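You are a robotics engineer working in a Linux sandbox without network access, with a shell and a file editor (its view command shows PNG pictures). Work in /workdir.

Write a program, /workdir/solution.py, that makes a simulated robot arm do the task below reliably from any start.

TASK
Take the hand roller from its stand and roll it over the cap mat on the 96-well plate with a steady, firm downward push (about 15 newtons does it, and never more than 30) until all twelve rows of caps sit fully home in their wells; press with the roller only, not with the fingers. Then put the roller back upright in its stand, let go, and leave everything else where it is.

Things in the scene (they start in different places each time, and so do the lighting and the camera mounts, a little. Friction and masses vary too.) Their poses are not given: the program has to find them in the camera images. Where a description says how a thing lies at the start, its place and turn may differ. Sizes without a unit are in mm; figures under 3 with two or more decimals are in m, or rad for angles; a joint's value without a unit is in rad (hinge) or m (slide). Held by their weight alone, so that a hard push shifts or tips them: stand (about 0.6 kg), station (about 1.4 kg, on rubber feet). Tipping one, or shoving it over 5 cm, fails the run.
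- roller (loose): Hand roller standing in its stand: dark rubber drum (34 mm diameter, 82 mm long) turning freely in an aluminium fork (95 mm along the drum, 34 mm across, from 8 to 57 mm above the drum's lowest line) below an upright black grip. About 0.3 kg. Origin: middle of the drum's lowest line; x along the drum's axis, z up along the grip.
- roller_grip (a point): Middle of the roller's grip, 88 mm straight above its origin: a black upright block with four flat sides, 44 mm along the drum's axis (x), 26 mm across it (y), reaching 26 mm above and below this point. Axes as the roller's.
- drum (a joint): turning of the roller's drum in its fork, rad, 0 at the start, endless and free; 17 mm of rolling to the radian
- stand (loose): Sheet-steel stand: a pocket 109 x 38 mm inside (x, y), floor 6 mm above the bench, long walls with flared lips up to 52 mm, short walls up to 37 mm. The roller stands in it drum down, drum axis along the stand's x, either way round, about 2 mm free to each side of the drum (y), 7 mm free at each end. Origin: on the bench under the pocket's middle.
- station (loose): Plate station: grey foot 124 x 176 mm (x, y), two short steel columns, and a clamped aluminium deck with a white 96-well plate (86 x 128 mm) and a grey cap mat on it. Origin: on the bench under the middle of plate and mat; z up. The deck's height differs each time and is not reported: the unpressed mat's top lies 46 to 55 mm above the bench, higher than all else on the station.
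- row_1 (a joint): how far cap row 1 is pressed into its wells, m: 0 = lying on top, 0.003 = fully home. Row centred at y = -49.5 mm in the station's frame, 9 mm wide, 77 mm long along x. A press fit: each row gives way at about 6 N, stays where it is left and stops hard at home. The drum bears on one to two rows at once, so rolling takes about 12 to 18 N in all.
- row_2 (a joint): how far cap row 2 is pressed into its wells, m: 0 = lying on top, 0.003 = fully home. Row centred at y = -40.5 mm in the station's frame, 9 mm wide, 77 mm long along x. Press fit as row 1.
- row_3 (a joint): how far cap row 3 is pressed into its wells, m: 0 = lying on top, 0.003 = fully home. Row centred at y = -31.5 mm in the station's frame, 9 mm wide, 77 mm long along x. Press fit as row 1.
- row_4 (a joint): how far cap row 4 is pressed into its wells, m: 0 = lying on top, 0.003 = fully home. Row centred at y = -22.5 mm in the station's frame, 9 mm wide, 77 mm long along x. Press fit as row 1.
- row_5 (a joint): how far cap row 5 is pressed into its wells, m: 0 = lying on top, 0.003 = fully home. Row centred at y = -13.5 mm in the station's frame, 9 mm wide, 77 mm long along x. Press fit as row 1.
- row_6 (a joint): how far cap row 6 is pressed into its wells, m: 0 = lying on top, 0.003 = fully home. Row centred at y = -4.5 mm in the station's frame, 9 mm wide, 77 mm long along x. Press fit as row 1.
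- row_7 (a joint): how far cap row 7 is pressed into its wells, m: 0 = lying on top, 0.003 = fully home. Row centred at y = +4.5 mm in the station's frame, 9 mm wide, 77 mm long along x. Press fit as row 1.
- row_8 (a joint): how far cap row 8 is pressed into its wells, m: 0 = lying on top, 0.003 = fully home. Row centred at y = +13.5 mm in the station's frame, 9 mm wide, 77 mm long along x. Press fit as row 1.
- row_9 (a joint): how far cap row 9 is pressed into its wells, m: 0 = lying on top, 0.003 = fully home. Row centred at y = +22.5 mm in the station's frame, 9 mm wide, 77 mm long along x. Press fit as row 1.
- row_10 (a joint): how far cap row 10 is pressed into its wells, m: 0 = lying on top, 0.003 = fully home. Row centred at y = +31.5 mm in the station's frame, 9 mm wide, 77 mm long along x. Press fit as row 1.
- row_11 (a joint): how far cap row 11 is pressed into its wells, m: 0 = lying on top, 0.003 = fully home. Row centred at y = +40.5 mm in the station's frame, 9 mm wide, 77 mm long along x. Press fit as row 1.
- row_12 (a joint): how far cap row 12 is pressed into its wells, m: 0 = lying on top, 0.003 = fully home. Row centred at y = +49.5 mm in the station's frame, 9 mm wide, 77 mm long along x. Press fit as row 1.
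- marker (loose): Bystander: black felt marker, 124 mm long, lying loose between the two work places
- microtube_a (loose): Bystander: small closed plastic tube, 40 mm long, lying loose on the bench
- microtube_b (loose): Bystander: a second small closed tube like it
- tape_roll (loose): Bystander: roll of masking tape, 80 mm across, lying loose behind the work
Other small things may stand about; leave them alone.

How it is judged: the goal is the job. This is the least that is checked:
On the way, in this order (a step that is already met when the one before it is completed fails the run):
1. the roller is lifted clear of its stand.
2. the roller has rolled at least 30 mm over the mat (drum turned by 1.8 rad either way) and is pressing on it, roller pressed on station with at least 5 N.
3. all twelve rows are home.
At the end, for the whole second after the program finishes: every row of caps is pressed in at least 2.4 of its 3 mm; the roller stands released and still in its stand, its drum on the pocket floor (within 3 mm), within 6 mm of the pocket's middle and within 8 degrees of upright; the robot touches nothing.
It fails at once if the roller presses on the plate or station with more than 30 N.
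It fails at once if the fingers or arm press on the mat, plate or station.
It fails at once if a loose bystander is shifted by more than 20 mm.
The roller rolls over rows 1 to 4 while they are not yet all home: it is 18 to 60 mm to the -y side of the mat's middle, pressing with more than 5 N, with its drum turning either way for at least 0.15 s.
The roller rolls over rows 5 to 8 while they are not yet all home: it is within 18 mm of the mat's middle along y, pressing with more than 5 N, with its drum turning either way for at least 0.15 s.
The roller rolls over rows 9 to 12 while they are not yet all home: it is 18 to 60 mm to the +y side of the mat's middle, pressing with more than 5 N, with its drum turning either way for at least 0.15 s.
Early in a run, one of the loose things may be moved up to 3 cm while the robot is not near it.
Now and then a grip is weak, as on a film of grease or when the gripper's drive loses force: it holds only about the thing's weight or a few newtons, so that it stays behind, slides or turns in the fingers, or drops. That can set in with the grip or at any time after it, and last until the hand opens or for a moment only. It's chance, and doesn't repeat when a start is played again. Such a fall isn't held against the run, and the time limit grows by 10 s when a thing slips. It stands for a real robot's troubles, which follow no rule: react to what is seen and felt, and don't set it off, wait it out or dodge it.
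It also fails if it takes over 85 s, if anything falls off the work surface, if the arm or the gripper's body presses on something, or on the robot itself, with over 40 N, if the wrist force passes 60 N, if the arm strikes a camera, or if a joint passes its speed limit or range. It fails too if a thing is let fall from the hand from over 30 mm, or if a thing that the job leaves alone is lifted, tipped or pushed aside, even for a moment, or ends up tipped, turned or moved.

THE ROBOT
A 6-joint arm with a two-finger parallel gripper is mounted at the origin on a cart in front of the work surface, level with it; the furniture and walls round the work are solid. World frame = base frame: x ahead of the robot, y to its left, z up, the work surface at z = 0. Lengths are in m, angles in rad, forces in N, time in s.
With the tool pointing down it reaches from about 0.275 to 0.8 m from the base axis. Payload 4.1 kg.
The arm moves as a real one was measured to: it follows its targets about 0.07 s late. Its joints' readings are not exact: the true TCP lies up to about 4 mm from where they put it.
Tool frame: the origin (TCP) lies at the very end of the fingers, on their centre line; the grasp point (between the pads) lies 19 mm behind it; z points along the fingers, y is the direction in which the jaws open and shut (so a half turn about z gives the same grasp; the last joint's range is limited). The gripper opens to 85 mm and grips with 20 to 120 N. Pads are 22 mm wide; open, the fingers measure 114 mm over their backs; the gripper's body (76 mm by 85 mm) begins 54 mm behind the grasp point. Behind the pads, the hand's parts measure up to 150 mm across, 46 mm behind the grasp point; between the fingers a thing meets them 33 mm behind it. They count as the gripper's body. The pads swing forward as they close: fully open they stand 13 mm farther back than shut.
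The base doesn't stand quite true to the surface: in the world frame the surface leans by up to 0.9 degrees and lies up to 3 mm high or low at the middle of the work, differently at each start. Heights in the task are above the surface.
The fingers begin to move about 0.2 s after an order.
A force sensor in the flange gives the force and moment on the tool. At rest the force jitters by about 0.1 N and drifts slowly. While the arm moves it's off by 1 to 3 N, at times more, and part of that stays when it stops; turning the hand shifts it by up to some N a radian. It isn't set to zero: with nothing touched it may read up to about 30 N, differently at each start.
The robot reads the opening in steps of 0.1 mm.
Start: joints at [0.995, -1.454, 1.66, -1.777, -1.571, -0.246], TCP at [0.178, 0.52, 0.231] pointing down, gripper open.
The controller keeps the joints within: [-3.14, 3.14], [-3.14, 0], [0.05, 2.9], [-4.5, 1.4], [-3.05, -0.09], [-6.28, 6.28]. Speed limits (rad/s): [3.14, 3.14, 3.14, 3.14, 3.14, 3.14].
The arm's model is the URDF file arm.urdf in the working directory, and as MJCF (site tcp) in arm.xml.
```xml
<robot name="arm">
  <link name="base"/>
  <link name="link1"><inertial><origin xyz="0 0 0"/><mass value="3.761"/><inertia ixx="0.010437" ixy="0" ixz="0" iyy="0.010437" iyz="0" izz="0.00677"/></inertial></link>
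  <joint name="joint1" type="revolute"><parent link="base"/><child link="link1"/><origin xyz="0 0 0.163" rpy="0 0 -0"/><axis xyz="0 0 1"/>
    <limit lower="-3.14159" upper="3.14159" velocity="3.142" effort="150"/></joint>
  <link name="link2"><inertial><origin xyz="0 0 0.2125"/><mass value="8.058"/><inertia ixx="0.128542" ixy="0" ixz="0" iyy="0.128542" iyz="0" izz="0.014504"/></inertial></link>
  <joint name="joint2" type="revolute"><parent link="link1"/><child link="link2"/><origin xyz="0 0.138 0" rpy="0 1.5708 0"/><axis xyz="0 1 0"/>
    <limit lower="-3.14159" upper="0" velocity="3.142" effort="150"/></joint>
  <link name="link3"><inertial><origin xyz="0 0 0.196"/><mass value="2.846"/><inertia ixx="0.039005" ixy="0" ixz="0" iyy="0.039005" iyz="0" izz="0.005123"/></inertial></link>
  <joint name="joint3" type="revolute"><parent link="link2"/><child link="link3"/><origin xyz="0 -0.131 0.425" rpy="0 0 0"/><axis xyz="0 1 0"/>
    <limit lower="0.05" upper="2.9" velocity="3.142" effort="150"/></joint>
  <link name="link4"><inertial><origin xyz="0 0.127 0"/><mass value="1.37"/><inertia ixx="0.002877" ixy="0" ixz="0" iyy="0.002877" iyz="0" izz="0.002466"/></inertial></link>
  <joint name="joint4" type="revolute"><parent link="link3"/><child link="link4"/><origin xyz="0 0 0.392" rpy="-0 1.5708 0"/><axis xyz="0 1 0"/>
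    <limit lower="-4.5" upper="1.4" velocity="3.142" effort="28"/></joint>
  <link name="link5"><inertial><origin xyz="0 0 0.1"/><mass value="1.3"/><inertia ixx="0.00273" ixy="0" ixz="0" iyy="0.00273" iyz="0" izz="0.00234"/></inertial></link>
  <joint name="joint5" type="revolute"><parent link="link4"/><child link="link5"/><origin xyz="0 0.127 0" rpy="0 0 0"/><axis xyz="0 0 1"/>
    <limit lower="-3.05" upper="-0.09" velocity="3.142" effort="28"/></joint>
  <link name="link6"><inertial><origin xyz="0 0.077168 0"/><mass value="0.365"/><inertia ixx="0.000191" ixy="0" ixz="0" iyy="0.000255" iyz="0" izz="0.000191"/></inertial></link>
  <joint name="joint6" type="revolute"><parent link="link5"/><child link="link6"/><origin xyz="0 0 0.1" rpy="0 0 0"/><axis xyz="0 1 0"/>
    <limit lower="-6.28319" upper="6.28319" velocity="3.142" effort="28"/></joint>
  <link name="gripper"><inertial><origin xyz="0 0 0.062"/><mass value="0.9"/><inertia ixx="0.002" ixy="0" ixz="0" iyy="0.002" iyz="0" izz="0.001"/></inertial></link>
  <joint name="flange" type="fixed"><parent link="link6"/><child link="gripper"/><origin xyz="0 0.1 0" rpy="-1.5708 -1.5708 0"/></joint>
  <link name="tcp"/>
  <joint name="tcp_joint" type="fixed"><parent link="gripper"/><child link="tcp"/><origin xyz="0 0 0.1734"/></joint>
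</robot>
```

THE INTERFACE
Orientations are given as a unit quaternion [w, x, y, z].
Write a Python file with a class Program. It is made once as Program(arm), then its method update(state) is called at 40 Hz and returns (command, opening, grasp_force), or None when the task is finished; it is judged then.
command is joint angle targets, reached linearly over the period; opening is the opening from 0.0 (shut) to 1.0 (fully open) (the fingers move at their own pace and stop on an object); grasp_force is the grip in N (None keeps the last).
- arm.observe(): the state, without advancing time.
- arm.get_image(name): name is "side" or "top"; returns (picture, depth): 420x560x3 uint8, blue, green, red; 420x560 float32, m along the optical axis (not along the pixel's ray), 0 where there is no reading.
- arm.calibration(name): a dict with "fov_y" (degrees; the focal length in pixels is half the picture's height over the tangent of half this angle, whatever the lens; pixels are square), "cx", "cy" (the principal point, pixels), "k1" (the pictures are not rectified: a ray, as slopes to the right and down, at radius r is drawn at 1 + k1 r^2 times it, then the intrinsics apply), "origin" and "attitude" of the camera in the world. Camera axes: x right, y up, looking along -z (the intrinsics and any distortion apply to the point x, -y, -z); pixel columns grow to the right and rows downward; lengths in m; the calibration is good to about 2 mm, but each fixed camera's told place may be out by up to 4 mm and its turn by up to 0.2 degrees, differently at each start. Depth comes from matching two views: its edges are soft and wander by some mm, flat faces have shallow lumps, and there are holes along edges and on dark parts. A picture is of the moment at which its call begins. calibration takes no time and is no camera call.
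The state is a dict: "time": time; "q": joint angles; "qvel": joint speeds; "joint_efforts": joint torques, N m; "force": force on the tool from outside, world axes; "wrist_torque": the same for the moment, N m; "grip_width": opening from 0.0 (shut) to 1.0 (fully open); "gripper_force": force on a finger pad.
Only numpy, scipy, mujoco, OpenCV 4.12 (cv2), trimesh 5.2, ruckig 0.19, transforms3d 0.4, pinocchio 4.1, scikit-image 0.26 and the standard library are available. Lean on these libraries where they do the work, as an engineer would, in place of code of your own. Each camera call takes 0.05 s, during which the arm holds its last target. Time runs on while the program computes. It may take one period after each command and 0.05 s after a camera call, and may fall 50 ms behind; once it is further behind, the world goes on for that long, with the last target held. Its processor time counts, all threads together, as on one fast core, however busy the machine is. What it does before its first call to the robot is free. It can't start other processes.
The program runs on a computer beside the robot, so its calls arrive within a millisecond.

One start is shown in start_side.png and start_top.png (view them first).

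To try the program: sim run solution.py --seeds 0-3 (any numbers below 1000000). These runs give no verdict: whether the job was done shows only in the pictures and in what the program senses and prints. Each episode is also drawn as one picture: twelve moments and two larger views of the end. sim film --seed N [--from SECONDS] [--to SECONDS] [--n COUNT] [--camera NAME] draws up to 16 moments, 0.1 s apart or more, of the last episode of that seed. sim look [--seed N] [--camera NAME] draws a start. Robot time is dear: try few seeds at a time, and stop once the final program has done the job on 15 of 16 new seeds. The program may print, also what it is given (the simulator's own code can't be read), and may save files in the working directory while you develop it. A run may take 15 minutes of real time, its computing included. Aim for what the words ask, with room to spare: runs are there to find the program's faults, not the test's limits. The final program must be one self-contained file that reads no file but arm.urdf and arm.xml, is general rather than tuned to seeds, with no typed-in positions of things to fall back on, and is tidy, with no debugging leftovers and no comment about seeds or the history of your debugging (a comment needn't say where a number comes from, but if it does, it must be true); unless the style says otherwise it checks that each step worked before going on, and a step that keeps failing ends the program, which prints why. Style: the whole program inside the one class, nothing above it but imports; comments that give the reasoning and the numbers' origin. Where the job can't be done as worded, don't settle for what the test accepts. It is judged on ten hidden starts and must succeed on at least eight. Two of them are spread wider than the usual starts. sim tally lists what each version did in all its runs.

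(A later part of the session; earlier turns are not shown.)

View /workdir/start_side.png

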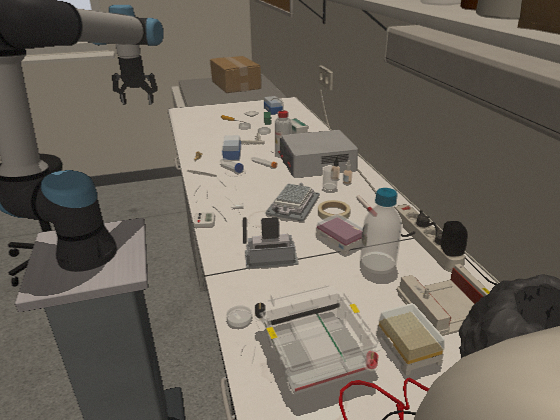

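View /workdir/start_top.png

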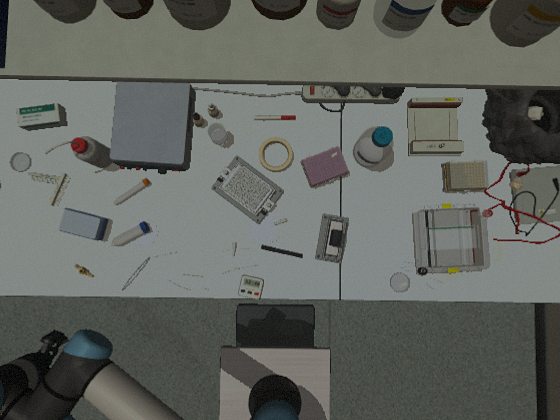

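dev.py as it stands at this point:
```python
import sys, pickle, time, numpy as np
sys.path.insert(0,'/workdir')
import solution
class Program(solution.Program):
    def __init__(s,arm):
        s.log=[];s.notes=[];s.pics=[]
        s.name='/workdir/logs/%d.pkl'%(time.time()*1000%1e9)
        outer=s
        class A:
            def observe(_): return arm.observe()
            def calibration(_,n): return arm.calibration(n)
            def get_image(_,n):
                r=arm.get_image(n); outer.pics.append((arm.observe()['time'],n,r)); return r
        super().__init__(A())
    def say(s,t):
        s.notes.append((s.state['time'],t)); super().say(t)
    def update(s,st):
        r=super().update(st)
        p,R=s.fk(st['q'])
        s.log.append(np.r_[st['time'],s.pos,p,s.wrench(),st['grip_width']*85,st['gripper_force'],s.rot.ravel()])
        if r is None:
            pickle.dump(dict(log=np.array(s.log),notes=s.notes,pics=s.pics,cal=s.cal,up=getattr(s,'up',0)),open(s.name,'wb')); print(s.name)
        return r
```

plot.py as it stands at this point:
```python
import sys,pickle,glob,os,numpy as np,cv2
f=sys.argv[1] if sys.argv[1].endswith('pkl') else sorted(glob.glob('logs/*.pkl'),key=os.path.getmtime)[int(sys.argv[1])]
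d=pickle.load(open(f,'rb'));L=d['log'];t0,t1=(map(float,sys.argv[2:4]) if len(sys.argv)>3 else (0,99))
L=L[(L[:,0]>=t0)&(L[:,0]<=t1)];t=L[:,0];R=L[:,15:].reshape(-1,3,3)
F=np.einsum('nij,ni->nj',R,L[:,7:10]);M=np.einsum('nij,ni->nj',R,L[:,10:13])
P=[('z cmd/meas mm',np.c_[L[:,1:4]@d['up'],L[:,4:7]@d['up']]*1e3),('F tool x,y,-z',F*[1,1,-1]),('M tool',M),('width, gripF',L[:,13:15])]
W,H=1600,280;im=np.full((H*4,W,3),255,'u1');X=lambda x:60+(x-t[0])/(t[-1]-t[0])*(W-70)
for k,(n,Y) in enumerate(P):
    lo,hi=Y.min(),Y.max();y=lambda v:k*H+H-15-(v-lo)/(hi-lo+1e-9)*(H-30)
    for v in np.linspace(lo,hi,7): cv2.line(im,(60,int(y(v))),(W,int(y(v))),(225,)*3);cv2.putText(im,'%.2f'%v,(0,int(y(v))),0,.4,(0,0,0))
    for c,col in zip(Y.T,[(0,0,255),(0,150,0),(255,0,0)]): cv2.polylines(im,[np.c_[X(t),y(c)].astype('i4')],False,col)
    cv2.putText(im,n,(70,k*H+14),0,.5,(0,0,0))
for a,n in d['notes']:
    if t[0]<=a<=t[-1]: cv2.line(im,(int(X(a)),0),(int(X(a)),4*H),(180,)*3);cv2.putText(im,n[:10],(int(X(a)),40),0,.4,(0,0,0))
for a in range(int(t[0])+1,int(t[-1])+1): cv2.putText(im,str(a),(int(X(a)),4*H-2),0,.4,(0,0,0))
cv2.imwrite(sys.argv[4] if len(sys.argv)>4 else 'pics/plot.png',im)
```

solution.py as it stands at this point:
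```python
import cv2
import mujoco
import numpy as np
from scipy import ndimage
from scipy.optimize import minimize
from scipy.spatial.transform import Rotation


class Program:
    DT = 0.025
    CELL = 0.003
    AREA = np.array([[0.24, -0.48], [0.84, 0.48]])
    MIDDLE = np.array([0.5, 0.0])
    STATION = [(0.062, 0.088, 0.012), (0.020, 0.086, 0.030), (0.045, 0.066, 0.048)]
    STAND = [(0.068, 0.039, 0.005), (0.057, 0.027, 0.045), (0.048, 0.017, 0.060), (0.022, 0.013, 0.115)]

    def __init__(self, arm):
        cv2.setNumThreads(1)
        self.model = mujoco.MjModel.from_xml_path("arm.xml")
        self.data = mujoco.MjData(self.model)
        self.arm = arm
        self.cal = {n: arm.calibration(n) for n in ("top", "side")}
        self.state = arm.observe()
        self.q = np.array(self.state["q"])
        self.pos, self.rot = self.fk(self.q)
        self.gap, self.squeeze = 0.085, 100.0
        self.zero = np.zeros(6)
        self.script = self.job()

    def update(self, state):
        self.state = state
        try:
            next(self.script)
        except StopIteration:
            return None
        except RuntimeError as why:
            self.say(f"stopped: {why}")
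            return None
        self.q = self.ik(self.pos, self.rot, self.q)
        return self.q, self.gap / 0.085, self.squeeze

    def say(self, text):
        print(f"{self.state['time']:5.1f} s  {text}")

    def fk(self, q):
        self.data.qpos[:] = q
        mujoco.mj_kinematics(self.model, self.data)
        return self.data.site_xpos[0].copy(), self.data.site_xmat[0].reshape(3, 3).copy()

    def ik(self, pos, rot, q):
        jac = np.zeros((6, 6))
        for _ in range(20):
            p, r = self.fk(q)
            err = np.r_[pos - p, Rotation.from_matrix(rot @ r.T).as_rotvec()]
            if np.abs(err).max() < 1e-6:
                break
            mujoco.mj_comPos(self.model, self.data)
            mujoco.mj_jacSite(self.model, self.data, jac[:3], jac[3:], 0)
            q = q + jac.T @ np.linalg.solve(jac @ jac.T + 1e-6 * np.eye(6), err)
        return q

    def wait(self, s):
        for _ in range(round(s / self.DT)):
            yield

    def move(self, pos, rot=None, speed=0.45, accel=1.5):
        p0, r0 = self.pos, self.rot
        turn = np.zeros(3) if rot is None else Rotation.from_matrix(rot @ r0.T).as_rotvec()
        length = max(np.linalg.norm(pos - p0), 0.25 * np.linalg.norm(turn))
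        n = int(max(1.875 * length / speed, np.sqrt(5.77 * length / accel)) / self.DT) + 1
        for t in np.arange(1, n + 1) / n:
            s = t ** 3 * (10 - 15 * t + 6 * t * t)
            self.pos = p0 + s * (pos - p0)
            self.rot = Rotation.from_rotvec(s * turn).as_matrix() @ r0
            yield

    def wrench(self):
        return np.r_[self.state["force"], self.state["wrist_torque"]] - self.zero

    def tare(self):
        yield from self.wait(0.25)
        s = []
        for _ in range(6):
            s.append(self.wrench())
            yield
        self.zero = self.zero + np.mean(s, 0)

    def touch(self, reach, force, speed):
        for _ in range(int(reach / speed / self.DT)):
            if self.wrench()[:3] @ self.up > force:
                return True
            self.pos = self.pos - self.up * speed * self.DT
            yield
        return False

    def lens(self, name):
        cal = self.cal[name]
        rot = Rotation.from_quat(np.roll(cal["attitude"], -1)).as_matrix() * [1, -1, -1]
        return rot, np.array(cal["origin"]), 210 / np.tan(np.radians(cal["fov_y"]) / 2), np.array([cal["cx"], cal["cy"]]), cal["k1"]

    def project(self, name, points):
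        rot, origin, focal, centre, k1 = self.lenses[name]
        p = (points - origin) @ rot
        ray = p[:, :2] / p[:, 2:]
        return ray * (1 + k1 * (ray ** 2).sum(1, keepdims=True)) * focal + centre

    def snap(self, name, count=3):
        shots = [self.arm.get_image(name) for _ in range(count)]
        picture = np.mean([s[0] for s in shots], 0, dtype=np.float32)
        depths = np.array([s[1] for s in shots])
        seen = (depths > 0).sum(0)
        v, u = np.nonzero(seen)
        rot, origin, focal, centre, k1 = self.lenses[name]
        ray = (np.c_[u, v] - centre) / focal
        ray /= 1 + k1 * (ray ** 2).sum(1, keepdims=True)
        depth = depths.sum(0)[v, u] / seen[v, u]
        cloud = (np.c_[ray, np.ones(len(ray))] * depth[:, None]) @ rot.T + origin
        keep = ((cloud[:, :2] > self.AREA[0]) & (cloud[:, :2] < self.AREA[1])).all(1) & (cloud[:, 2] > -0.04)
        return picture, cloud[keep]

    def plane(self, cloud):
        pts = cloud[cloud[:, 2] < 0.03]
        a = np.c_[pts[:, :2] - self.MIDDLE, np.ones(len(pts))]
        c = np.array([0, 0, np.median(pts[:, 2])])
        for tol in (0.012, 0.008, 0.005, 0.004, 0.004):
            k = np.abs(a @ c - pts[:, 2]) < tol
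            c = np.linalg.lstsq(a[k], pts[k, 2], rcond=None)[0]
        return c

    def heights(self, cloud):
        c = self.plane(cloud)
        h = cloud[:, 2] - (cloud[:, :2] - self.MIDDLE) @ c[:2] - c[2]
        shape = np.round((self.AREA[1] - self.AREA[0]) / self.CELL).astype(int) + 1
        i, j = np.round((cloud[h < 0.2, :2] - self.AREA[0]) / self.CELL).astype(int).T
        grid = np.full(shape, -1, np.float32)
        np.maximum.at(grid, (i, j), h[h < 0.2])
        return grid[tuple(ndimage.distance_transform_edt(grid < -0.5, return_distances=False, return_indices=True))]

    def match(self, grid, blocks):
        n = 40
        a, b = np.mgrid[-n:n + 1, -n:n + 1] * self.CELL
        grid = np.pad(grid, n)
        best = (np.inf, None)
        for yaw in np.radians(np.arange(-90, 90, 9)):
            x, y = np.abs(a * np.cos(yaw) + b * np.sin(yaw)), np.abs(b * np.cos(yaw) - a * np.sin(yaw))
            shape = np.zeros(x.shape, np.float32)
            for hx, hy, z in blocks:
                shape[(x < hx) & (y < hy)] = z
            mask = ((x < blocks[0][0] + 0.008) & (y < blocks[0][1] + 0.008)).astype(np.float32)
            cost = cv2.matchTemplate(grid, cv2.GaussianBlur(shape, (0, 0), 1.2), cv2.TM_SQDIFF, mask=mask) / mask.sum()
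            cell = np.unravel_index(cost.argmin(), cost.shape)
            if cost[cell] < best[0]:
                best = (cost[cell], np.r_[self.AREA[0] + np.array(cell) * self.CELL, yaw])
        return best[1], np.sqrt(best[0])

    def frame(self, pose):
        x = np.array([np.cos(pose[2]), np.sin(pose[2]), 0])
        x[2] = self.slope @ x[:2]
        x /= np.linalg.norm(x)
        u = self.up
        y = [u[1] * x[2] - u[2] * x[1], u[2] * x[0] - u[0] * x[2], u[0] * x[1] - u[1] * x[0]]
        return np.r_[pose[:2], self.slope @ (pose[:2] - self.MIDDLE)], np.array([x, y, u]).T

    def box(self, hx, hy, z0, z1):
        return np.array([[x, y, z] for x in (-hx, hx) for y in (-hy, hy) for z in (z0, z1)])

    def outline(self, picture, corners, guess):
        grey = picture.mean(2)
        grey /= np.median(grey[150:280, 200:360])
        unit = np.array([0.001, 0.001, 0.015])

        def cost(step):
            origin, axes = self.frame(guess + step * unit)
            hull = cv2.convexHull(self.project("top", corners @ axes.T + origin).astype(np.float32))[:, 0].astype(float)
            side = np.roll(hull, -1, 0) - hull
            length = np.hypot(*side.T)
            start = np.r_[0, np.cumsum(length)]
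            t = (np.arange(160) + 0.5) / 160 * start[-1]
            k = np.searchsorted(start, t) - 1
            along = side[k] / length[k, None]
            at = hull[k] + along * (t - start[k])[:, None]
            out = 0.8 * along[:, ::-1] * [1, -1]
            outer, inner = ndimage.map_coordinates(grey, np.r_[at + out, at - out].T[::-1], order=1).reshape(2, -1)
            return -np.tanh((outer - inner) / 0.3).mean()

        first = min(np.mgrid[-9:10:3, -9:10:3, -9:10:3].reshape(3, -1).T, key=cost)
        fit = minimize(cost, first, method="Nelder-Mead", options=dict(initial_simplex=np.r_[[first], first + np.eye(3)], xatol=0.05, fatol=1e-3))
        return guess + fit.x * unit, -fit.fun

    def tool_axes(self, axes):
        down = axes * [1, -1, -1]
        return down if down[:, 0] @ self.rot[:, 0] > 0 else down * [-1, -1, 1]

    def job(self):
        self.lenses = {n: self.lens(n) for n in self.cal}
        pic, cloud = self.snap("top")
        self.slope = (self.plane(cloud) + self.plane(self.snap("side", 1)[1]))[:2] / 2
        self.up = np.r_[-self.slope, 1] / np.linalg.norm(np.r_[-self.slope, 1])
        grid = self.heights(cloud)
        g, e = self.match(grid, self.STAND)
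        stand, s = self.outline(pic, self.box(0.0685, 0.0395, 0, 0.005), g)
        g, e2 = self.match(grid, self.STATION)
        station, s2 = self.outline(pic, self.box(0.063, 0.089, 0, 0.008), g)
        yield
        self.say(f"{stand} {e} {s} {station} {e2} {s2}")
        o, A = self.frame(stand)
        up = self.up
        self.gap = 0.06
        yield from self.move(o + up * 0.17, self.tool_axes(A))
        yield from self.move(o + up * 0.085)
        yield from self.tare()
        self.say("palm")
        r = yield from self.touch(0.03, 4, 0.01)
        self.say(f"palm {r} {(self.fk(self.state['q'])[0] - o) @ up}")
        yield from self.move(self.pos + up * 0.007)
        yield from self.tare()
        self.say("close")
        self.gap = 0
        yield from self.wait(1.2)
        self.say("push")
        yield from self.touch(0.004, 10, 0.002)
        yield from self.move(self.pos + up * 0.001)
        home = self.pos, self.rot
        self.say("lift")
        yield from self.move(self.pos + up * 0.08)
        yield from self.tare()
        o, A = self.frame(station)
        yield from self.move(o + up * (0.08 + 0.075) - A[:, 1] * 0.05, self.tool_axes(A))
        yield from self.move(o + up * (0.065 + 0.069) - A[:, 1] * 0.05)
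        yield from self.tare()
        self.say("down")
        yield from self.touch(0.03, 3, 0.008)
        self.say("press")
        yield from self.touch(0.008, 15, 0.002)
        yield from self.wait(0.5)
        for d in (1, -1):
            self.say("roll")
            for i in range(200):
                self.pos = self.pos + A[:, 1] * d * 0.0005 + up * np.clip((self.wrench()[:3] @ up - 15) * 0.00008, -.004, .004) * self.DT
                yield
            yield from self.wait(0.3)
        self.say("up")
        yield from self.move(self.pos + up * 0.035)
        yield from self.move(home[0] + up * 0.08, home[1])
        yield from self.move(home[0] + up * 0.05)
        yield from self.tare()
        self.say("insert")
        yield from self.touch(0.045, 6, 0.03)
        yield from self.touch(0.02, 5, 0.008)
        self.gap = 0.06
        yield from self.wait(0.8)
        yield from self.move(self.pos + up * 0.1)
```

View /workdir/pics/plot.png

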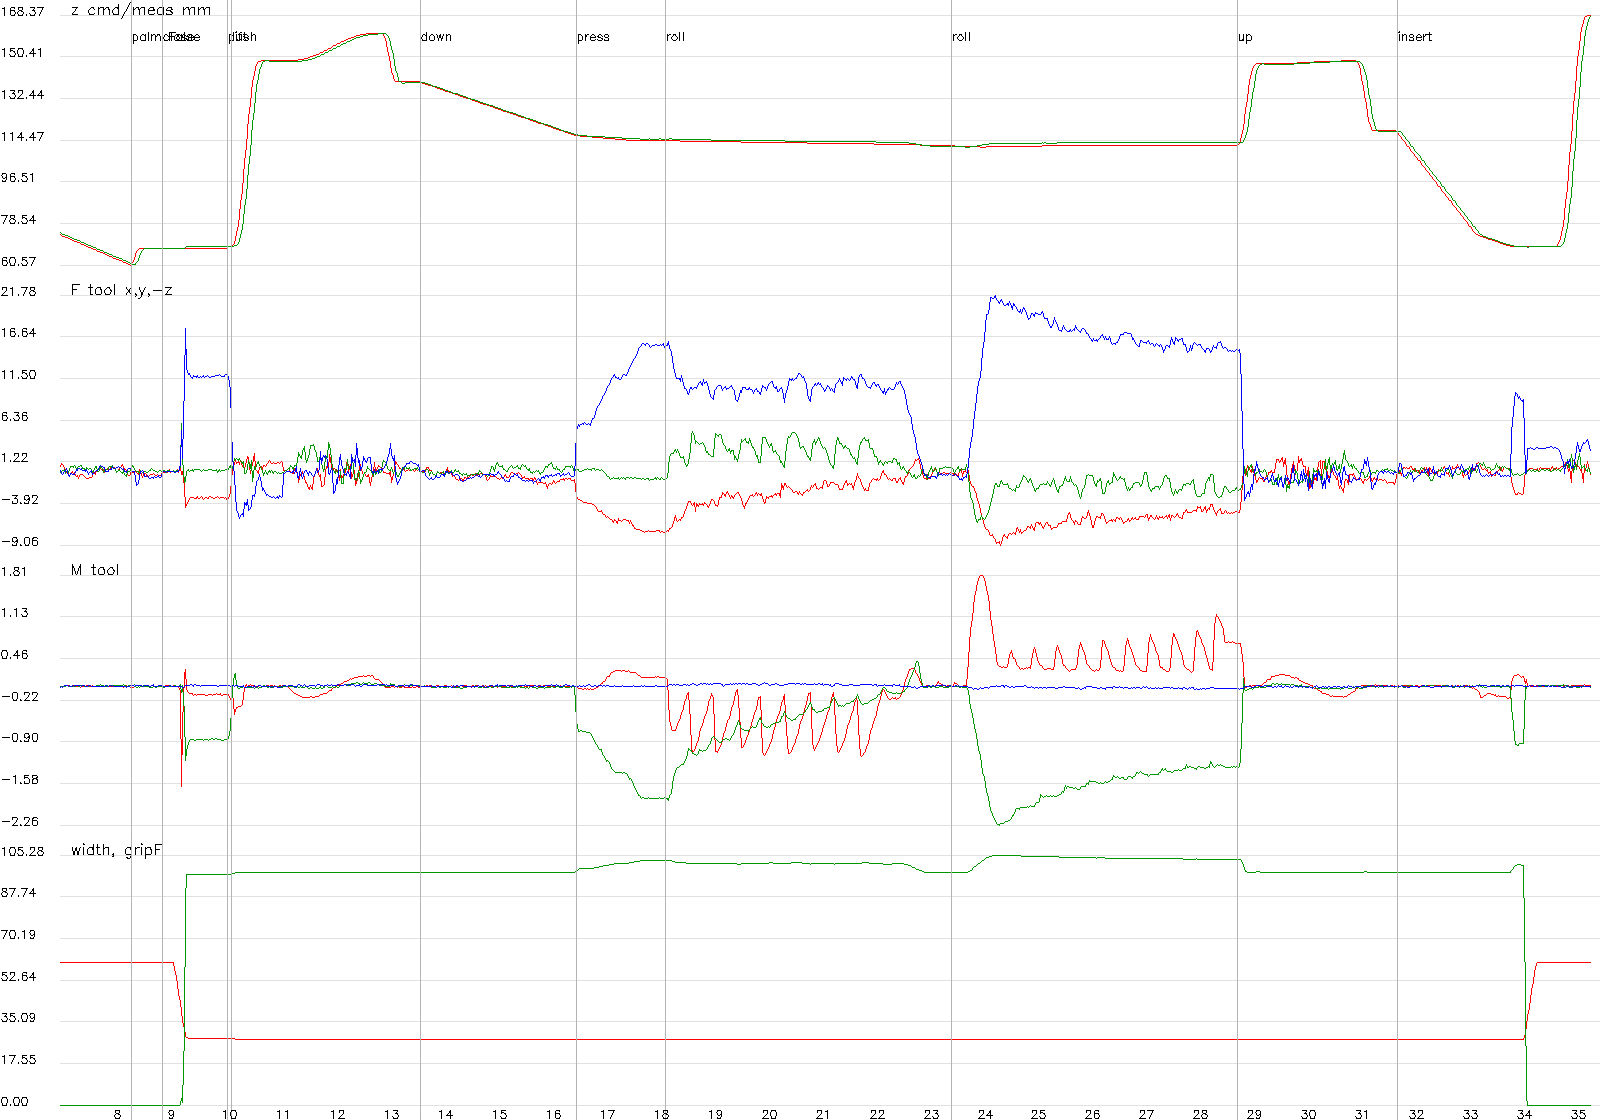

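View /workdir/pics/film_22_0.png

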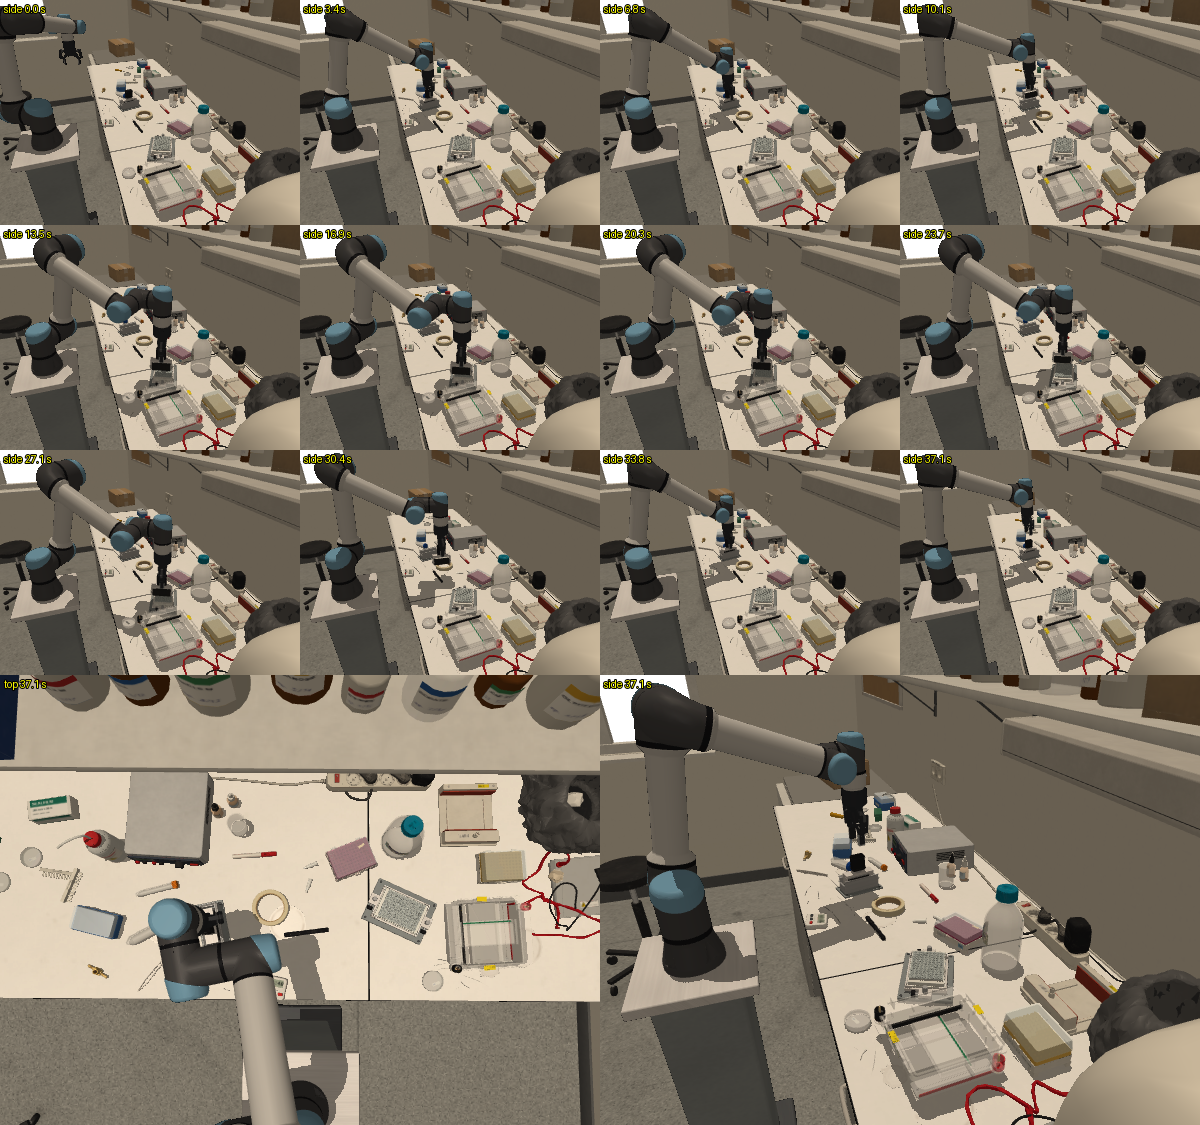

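```bash
cd /workdir; cat > a1.py <<'E'
import pickle,numpy as np
np.set_printoptions(precision=2,suppress=True,linewidth=200)
for f,st in (('225218047',[0.53646762,-0.25319804,-0.42349888]),('225218038',[0.56691305,0.21634199,0.05933144])):
    d=pickle.load(open(f'logs/{f}.pkl','rb'));L=d['log'];up=d['up'];y=np.array([-np.sin(st[2]),np.cos(st[2]),0]);y-=up*(y@up)
    o=np.array([st[0],st[1],-up[:2]@(np.array(st[:2])-[.5,0])])
    for r in L[(L[:,0]>16)&(L[:,0]<25)][::6]: print('%.2f'%r[0],np.array([(r[1:4]-o)@y,(r[4:7]-o)@y,(r[1:4]-o)@up,(r[4:7]-o)@up])*1e3,r[7:10]@y,r[7:10]@up)
E
python3 a1.py | awk '{print $1,$2,$3,$4,$5,$6,substr($7,1,6),substr($8,1,6)}'; sim film --seed 0 --from 6.5 --to 9.5 --n 4 --camera side;  sim film --seed 1 --from 17 --to 23.5 --n 2 --camera side
```

```text
16.02 [-50. -49.94 105.8 106.15] 0.06656774753520733 0.0710 
16.17 [-50. -49.93 104.6 104.96] -0.05590520409724674 -0.023 
16.32 [-50. -49.95 104. 104.25] 0.549143328626158 6.3888 
16.47 [-50. -49.94 103.7 104.09] 0.5246376718080149 8.4197 
16.62 [-50. -49.99 103.4 103.98] 0.9586084835681242 11.176 
16.77 [-50. -49.98 103.1 103.81] 0.991614019154139 11.918 
16.92 [-50. -49.99 102.8 103.53] 1.03160243593259 12.007 
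17.07 [-50. -49.99 102.5 103.26] 0.8291207969850083 12.169 
17.22 [-50. -50. 102.2 102.95] 0.9623615950877094 12.067 
17.37 [-50. -50.01 101.9 102.67] 0.6213670379543063 12.715 
17.52 [-50. -50.09 101.6 102.49] -0.5043434824242492 13.861 
17.67 [-50. -50.2 101.3 102.31] -1.5054022082813128 14.962 
17.82 [-50. -50.29 101.25 102.19] -1.5568836280846965 15.828 
17.97 [-50. -50.32 101.25 102.18] -1.5458836854513611 15.619 
18.12 [-50. -50.31 101.25 102.17] -1.2245913021990238 15.687 
18.27 [-48.5 -50.2 101.25 102.19] -2.6357909072998407 15.340 
18.42 [-45.5 -47.75 101.24 102.03] -4.190478744965552 12.372 
18.57 [-42.5 -44.57 101.21 101.89] -1.9447001104105428 12.570 
18.72 [-39.5 -41.7 101.17 101.88] -4.995706300795271 11.092 
18.87 [-36.5 -38.78 101.12 101.86] -3.7138556192668757 11.553 
19.02 [-33.5 -35.57 101.08 101.8 ] -2.986 11.338
19.17 [-30.5 -32.68 101.04 101.79] -4.366679137673721 11.440 
19.32 [-27.5 -29.76 101. 101.76] -4.065061234609892 11.274 
19.47 [-24.5 -26.56 100.95 101.67] -2.299476352725682 11.583 
19.62 [-21.5 -23.81 100.92 101.7 ] -3.946 12.236
19.77 [-18.5 -20.78 100.89 101.68] -3.658786676196478 12.293 
19.92 [-15.5 -17.56 100.85 101.62] -2.460545145736398 12.227 
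20.07 [-12.5 -14.81 100.81 101.62] -4.404973993553819 11.878 
20.22 [ -9.5 -11.77 100.78 101.59] -4.328 12.243
20.37 [ -6.5 -8.58 100.75 101.56] -3.530 12.992
20.52 [ -3.5 -5.64 100.72 101.56] -4.804 12.198
20.67 [ -0.5 -2.76 100.68 101.55] -3.409 12.032
20.82 [ 2.5 0.43 100.66 101.54] -2.573 13.603
20.97 [ 5.5 3.35 100.63 101.53] -4.900 12.430
21.12 [ 8.5 6.24 100.61 101.52] -3.669 13.245
21.27 [ 11.5 9.44 100.6 101.51] -1.907 14.262
21.42 [ 14.5 12.35 100.59 101.52] -3.907 13.940
21.57 [ 17.5 15.23 100.57 101.49] -3.118 12.586
21.72 [ 20.5 18.43 100.54 101.5 ] -2.168
21.87 [ 23.5 21.28 100.53 101.48] -4.719 14.525
22.02 [ 26.5 24.21 100.52 101.5 ] -3.479
22.17 [ 29.5 27.44 100.51 101.46] -2.331 13.840
22.32 [ 32.5 30.61 100.5 101.42] -0.604 13.883
22.47 [ 35.5 33.62 100.48 101.41] -0.967 13.719
22.62 [ 38.5 36.62 100.47 101.42] -1.855 13.849
22.77 [ 41.5 39.79 100.43 101.24] 0.3411 11.127
22.92 [ 44.5 42.95 100.34 100.77] 0.7416 4.9882
23.07 [ 47.5 45.86 100.18 100.07] -1.630 0.6476
23.22 [ 50. 48.86 100.03 99.8 ] -0.491
23.37 [ 50. 50.07 100.03 99.72] -0.303 -0.021
23.52 [ 49.5 50.03 100. 99.71] -0.265 -0.179
23.67 [46.5 48.22 99.82 99.61] -1.111237621620785 -0.272 
23.82 [43.5 45.38 99.65 99.56] 2.9729374978828655 4.4942 
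23.97 [ 40.5 42.85 99.6 100.13] 6.4594 13.670
24.12 [ 37.5 39.8 99.64 100.76] 5.7607 21.736
24.27 [ 34.5 36.32 99.74 101.13] 1.4858 23.375
24.42 [ 31.5 33.14 99.83 101.19] 0.4366 23.062
24.57 [ 28.5 30.17 99.92 101.21] 2.3568 22.381
24.72 [ 25.5 27.14 100. 101.24] 0.4334 20.608
24.87 [ 22.5 24.13 100.06 101.26] 0.9366 19.698
16.01 [-50. -49.99 115.2 115.58] -0.60937008126626 -0.473 
16.16 [-50. -50. 114. 114.36] -0.43488655379053487 -0.526 
16.31 [-50. -49.99 112.8 113.17] 0.13794198905445212 -0.428 
16.46 [-50. -50. 111.6 111.95] -0.4467280335414712 -0.486 
16.61 [-50. -50. 110.7 110.98] -0.19187071317396348 5.8562 
16.76 [-50. -49.99 110.4 110.66] -0.28061445490669357 5.8600 
16.91 [-50. -49.98 110.1 110.42] -0.3150591625624428 6.6736 
17.06 [-50. -49.93 109.8 110.24] -0.11813765045851714 9.1687 
17.21 [-50. -49.87 109.5 110.1 ] 1.0028 11.063
17.36 [-50. -49.83 109.2 109.9 ] 0.7390 11.665
17.51 [-50. -49.82 108.9 109.61] 0.7599434411092204 11.864 
17.66 [-50. -49.82 108.6 109.45] 0.7593699773520268 13.945 
17.81 [-50. -49.86 108.5 109.33] 0.8363599138352187 15.854 
17.96 [-50. -49.85 108.5 109.32] 0.9771009471131868 15.286 
18.11 [-50. -49.87 108.5 109.33] 0.9850539646106261 15.608 
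18.26 [-49. -49.83 108.5 109.32] 0.6786111181725212 15.563 
18.41 [-46. -47.9 108.49 109.21] -2.7502393494633837 11.982 
18.56 [-43. -44.8 108.45 109.07] -1.8663292841351211 10.898 
18.71 [-40. -41.81 108.39 108.95] -4.4897066091408515 10.351 
18.86 [-37. -38.97 108.34 108.93] -3.324579973705532 10.999 
19.01 [-34. -35.8 108.29 108.92] -2.523433518837039 10.712 
19.16 [-31. -32.85 108.22 108.83] -4.7160426990550395 10.093 
19.31 [-28. -29.96 108.17 108.8 ] -3.372 10.234
19.46 [-25. -26.81 108.11 108.78] -2.5777646131286573 10.602 
19.61 [-22. -23.72 108.05 108.66] -2.948643933075561 9.9595 
19.76 [-19. -20.95 107.99 108.64] -3.515652178433893 10.080 
19.91 [-16. -17.8 107.93 108.63] -1.883922908474444 10.212 
20.06 [-13. -14.95 107.87 108.55] -4.174901316135865 10.334 
20.21 [-10. -11.99 107.82 108.54] -2.8681627788322563 11.093 
20.36 [ -7. -8.81 107.76 108.53] -1.177 10.197
20.51 [ -4. -5.9 107.7 108.45] -4.287 10.767
20.66 [ -1. -2.97 107.65 108.43] -4.617 11.477
20.81 [ 2. 0.2 107.62 108.41] -2.697 11.388
20.96 [ 5. 3.23 107.55 108.31] -3.325 10.326
21.11 [ 8. 6.05 107.5 108.29] -3.606 10.830
21.26 [ 11. 9.21 107.45 108.27] -1.210 10.376
21.41 [ 14. 12.15 107.39 108.18] -4.246 11.041
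21.56 [ 17. 15.04 107.34 108.17] -3.178 11.409
21.71 [ 20. 18.21 107.3 108.13] -1.607 11.379
21.86 [ 23. 21.05 107.26 108.09] -3.643 11.928
22.01 [ 26. 24.03 107.21 108.06] -3.137 10.320
22.16 [ 29. 27.21 107.16 108.04] -1.465 10.795
22.31 [ 32. 30.36 107.1 107.89] -1.186 9.4908
22.46 [ 35. 33.32 107.04 107.82] -1.624 10.113
22.61 [ 38. 36.33 106.99 107.83] -0.274 10.650
22.76 [ 41. 39.47 106.91 107.59] 0.1293 7.1378
22.91 [ 44. 42.41 106.78 107.07] 0.4878 2.0395
23.06 [ 47. 45.29 106.61 106.44] 0.5308 -0.390
23.21 [ 50. 48.32 106.42 106.22] -0.128 -0.622
23.36 [ 50. 50.01 106.42 106.09] -0.315 -0.462
23.51 [ 50. 49.98 106.42 106.1 ] -0.492
23.66 [ 47. 48.65 106.24 106.02] -0.587 -0.608
23.81 [ 44. 45.64 106.04 105.83] -0.820 -0.737
23.96 [ 41. 43.21 105.91 106.16] 5.0247 7.0574
24.11 [ 38. 40.56 105.87 106.75] 5.7525 14.774
24.26 [ 35. 37.5 105.92 107.25] 3.8898 21.506
24.41 [ 32. 34.17 106. 107.46] 1.8607 20.701
24.56 [ 29. 31.08 106.07 107.47] 1.4442 20.709
24.71 [ 26. 28.12 106.13 107.53] 2.4618 20.336
24.86 [ 23. 25.04 106.19 107.54] 0.4553 20.228
picture: /workdir/pics/part_0_0.png
picture: /workdir/pics/part_1_1.png
```

View /workdir/pics/part_1_1.png

View /workdir/pics/part_0_0.png

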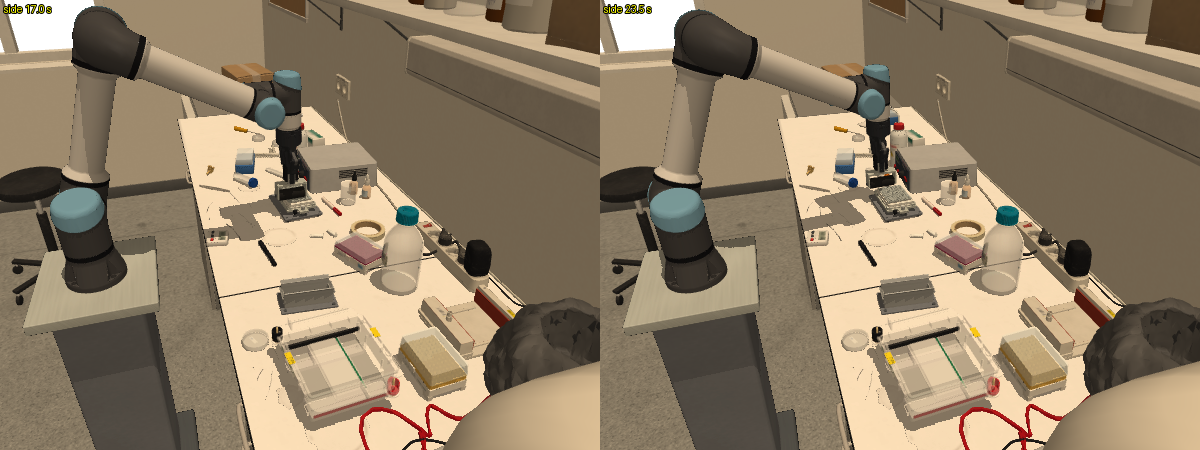

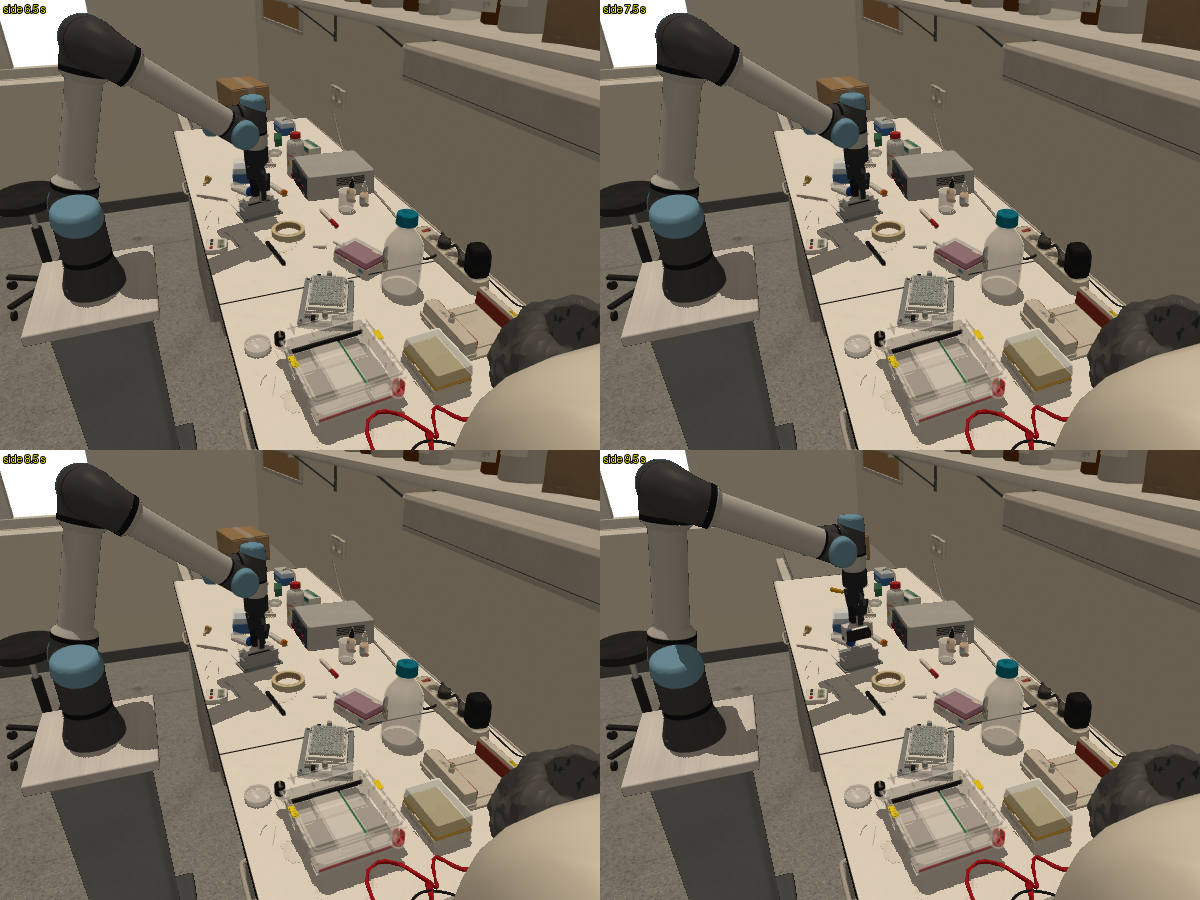

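```bash
cd /workdir; python3 - <<'E'
s=open('solution.py').read()
a=s.index('        yield from self.move(o + up * 0.085)');b=s.index('        yield from self.tare()\n        self.say("close")')
s=s[:a]+'        yield from self.move(o + up * 0.075)\n'+s[b:]
s=s.replace('''        o, A = self.frame(station)
''','''        pic, cloud = self.snap("top")
        self.snap("side", 1)
        g, e2 = self.match(self.heights(cloud), self.STATION)
        station, s2 = self.outline(pic, self.box(0.063, 0.089, 0, 0.008), g)
        self.say(f"{station} {e2} {s2}")
        yield
        o, A = self.frame(station)
''').replace('''        self.say("down")
''','''        self.say("down")
        self.snap("side", 1)
''').replace('''            self.say("roll")
''','''            self.say("roll")
            self.snap("side", 1)
''').replace('0.00008','0.00025')
open('solution.py','w').write(s)
E
sim run dev.py --seeds 0-1; python3 plot.py -2 0 99 pics/p0.png;python3 plot.py -1 0 99 pics/p1.png
```

View /workdir/pics/p0.png

View /workdir/pics/p1.png

```text
seed 0: ran (36.81 s, 1.21 s of it while the program computed)
  peaks (forces smoothed over 0.04 s; joint_speed as a share of its limit): {'wrist_N': 13.52, 'joint_speed': 0.28}
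  printed:
      1.0 s  [0.49463078 0.24621859 0.2036894 ] 0.008513351902365685 0.8084430694580078 [ 0.53646461 -0.25319934 -0.42353119] 0.005489634349942207 0.760520339012146
      3.8 s  close
      5.0 s  push
      5.4 s  lift
      6.3 s  [ 0.53908549 -0.27061058 -0.42630627] 0.005229373928159475 0.7726566791534424
     10.0 s  down
     12.3 s  press
     16.8 s  roll
     22.1 s  roll
     27.5 s  up
     30.9 s  insert
    /workdir/logs/225451696.pkl
seed 1: ran (33.81 s, 1.31 s of it while the program computed)
  peaks (forces smoothed over 0.04 s; joint_speed as a share of its limit): {'wrist_N': 14.44, 'joint_speed': 0.4}
  printed:
      1.1 s  [ 0.48849049 -0.25870614 -0.08277716] 0.01078205369412899 0.8849647641181946 [0.56690766 0.21629068 0.05933227] 0.005255475174635649 0.8315976858139038
      5.6 s  close
      6.8 s  push
      7.2 s  lift
      8.2 s  [0.59009936 0.20633598 0.05900724] 0.006356360856443644 0.8390563726425171
     11.4 s  down
     12.9 s  press
     15.3 s  roll
     20.6 s  roll
     26.0 s  up
     28.9 s  insert
    /workdir/logs/225451696.pkl
seed 0 drawn, picture: /workdir/pics/film_24_0.png
seed 1 drawn, picture: /workdir/pics/film_24_1.png
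2 run
```

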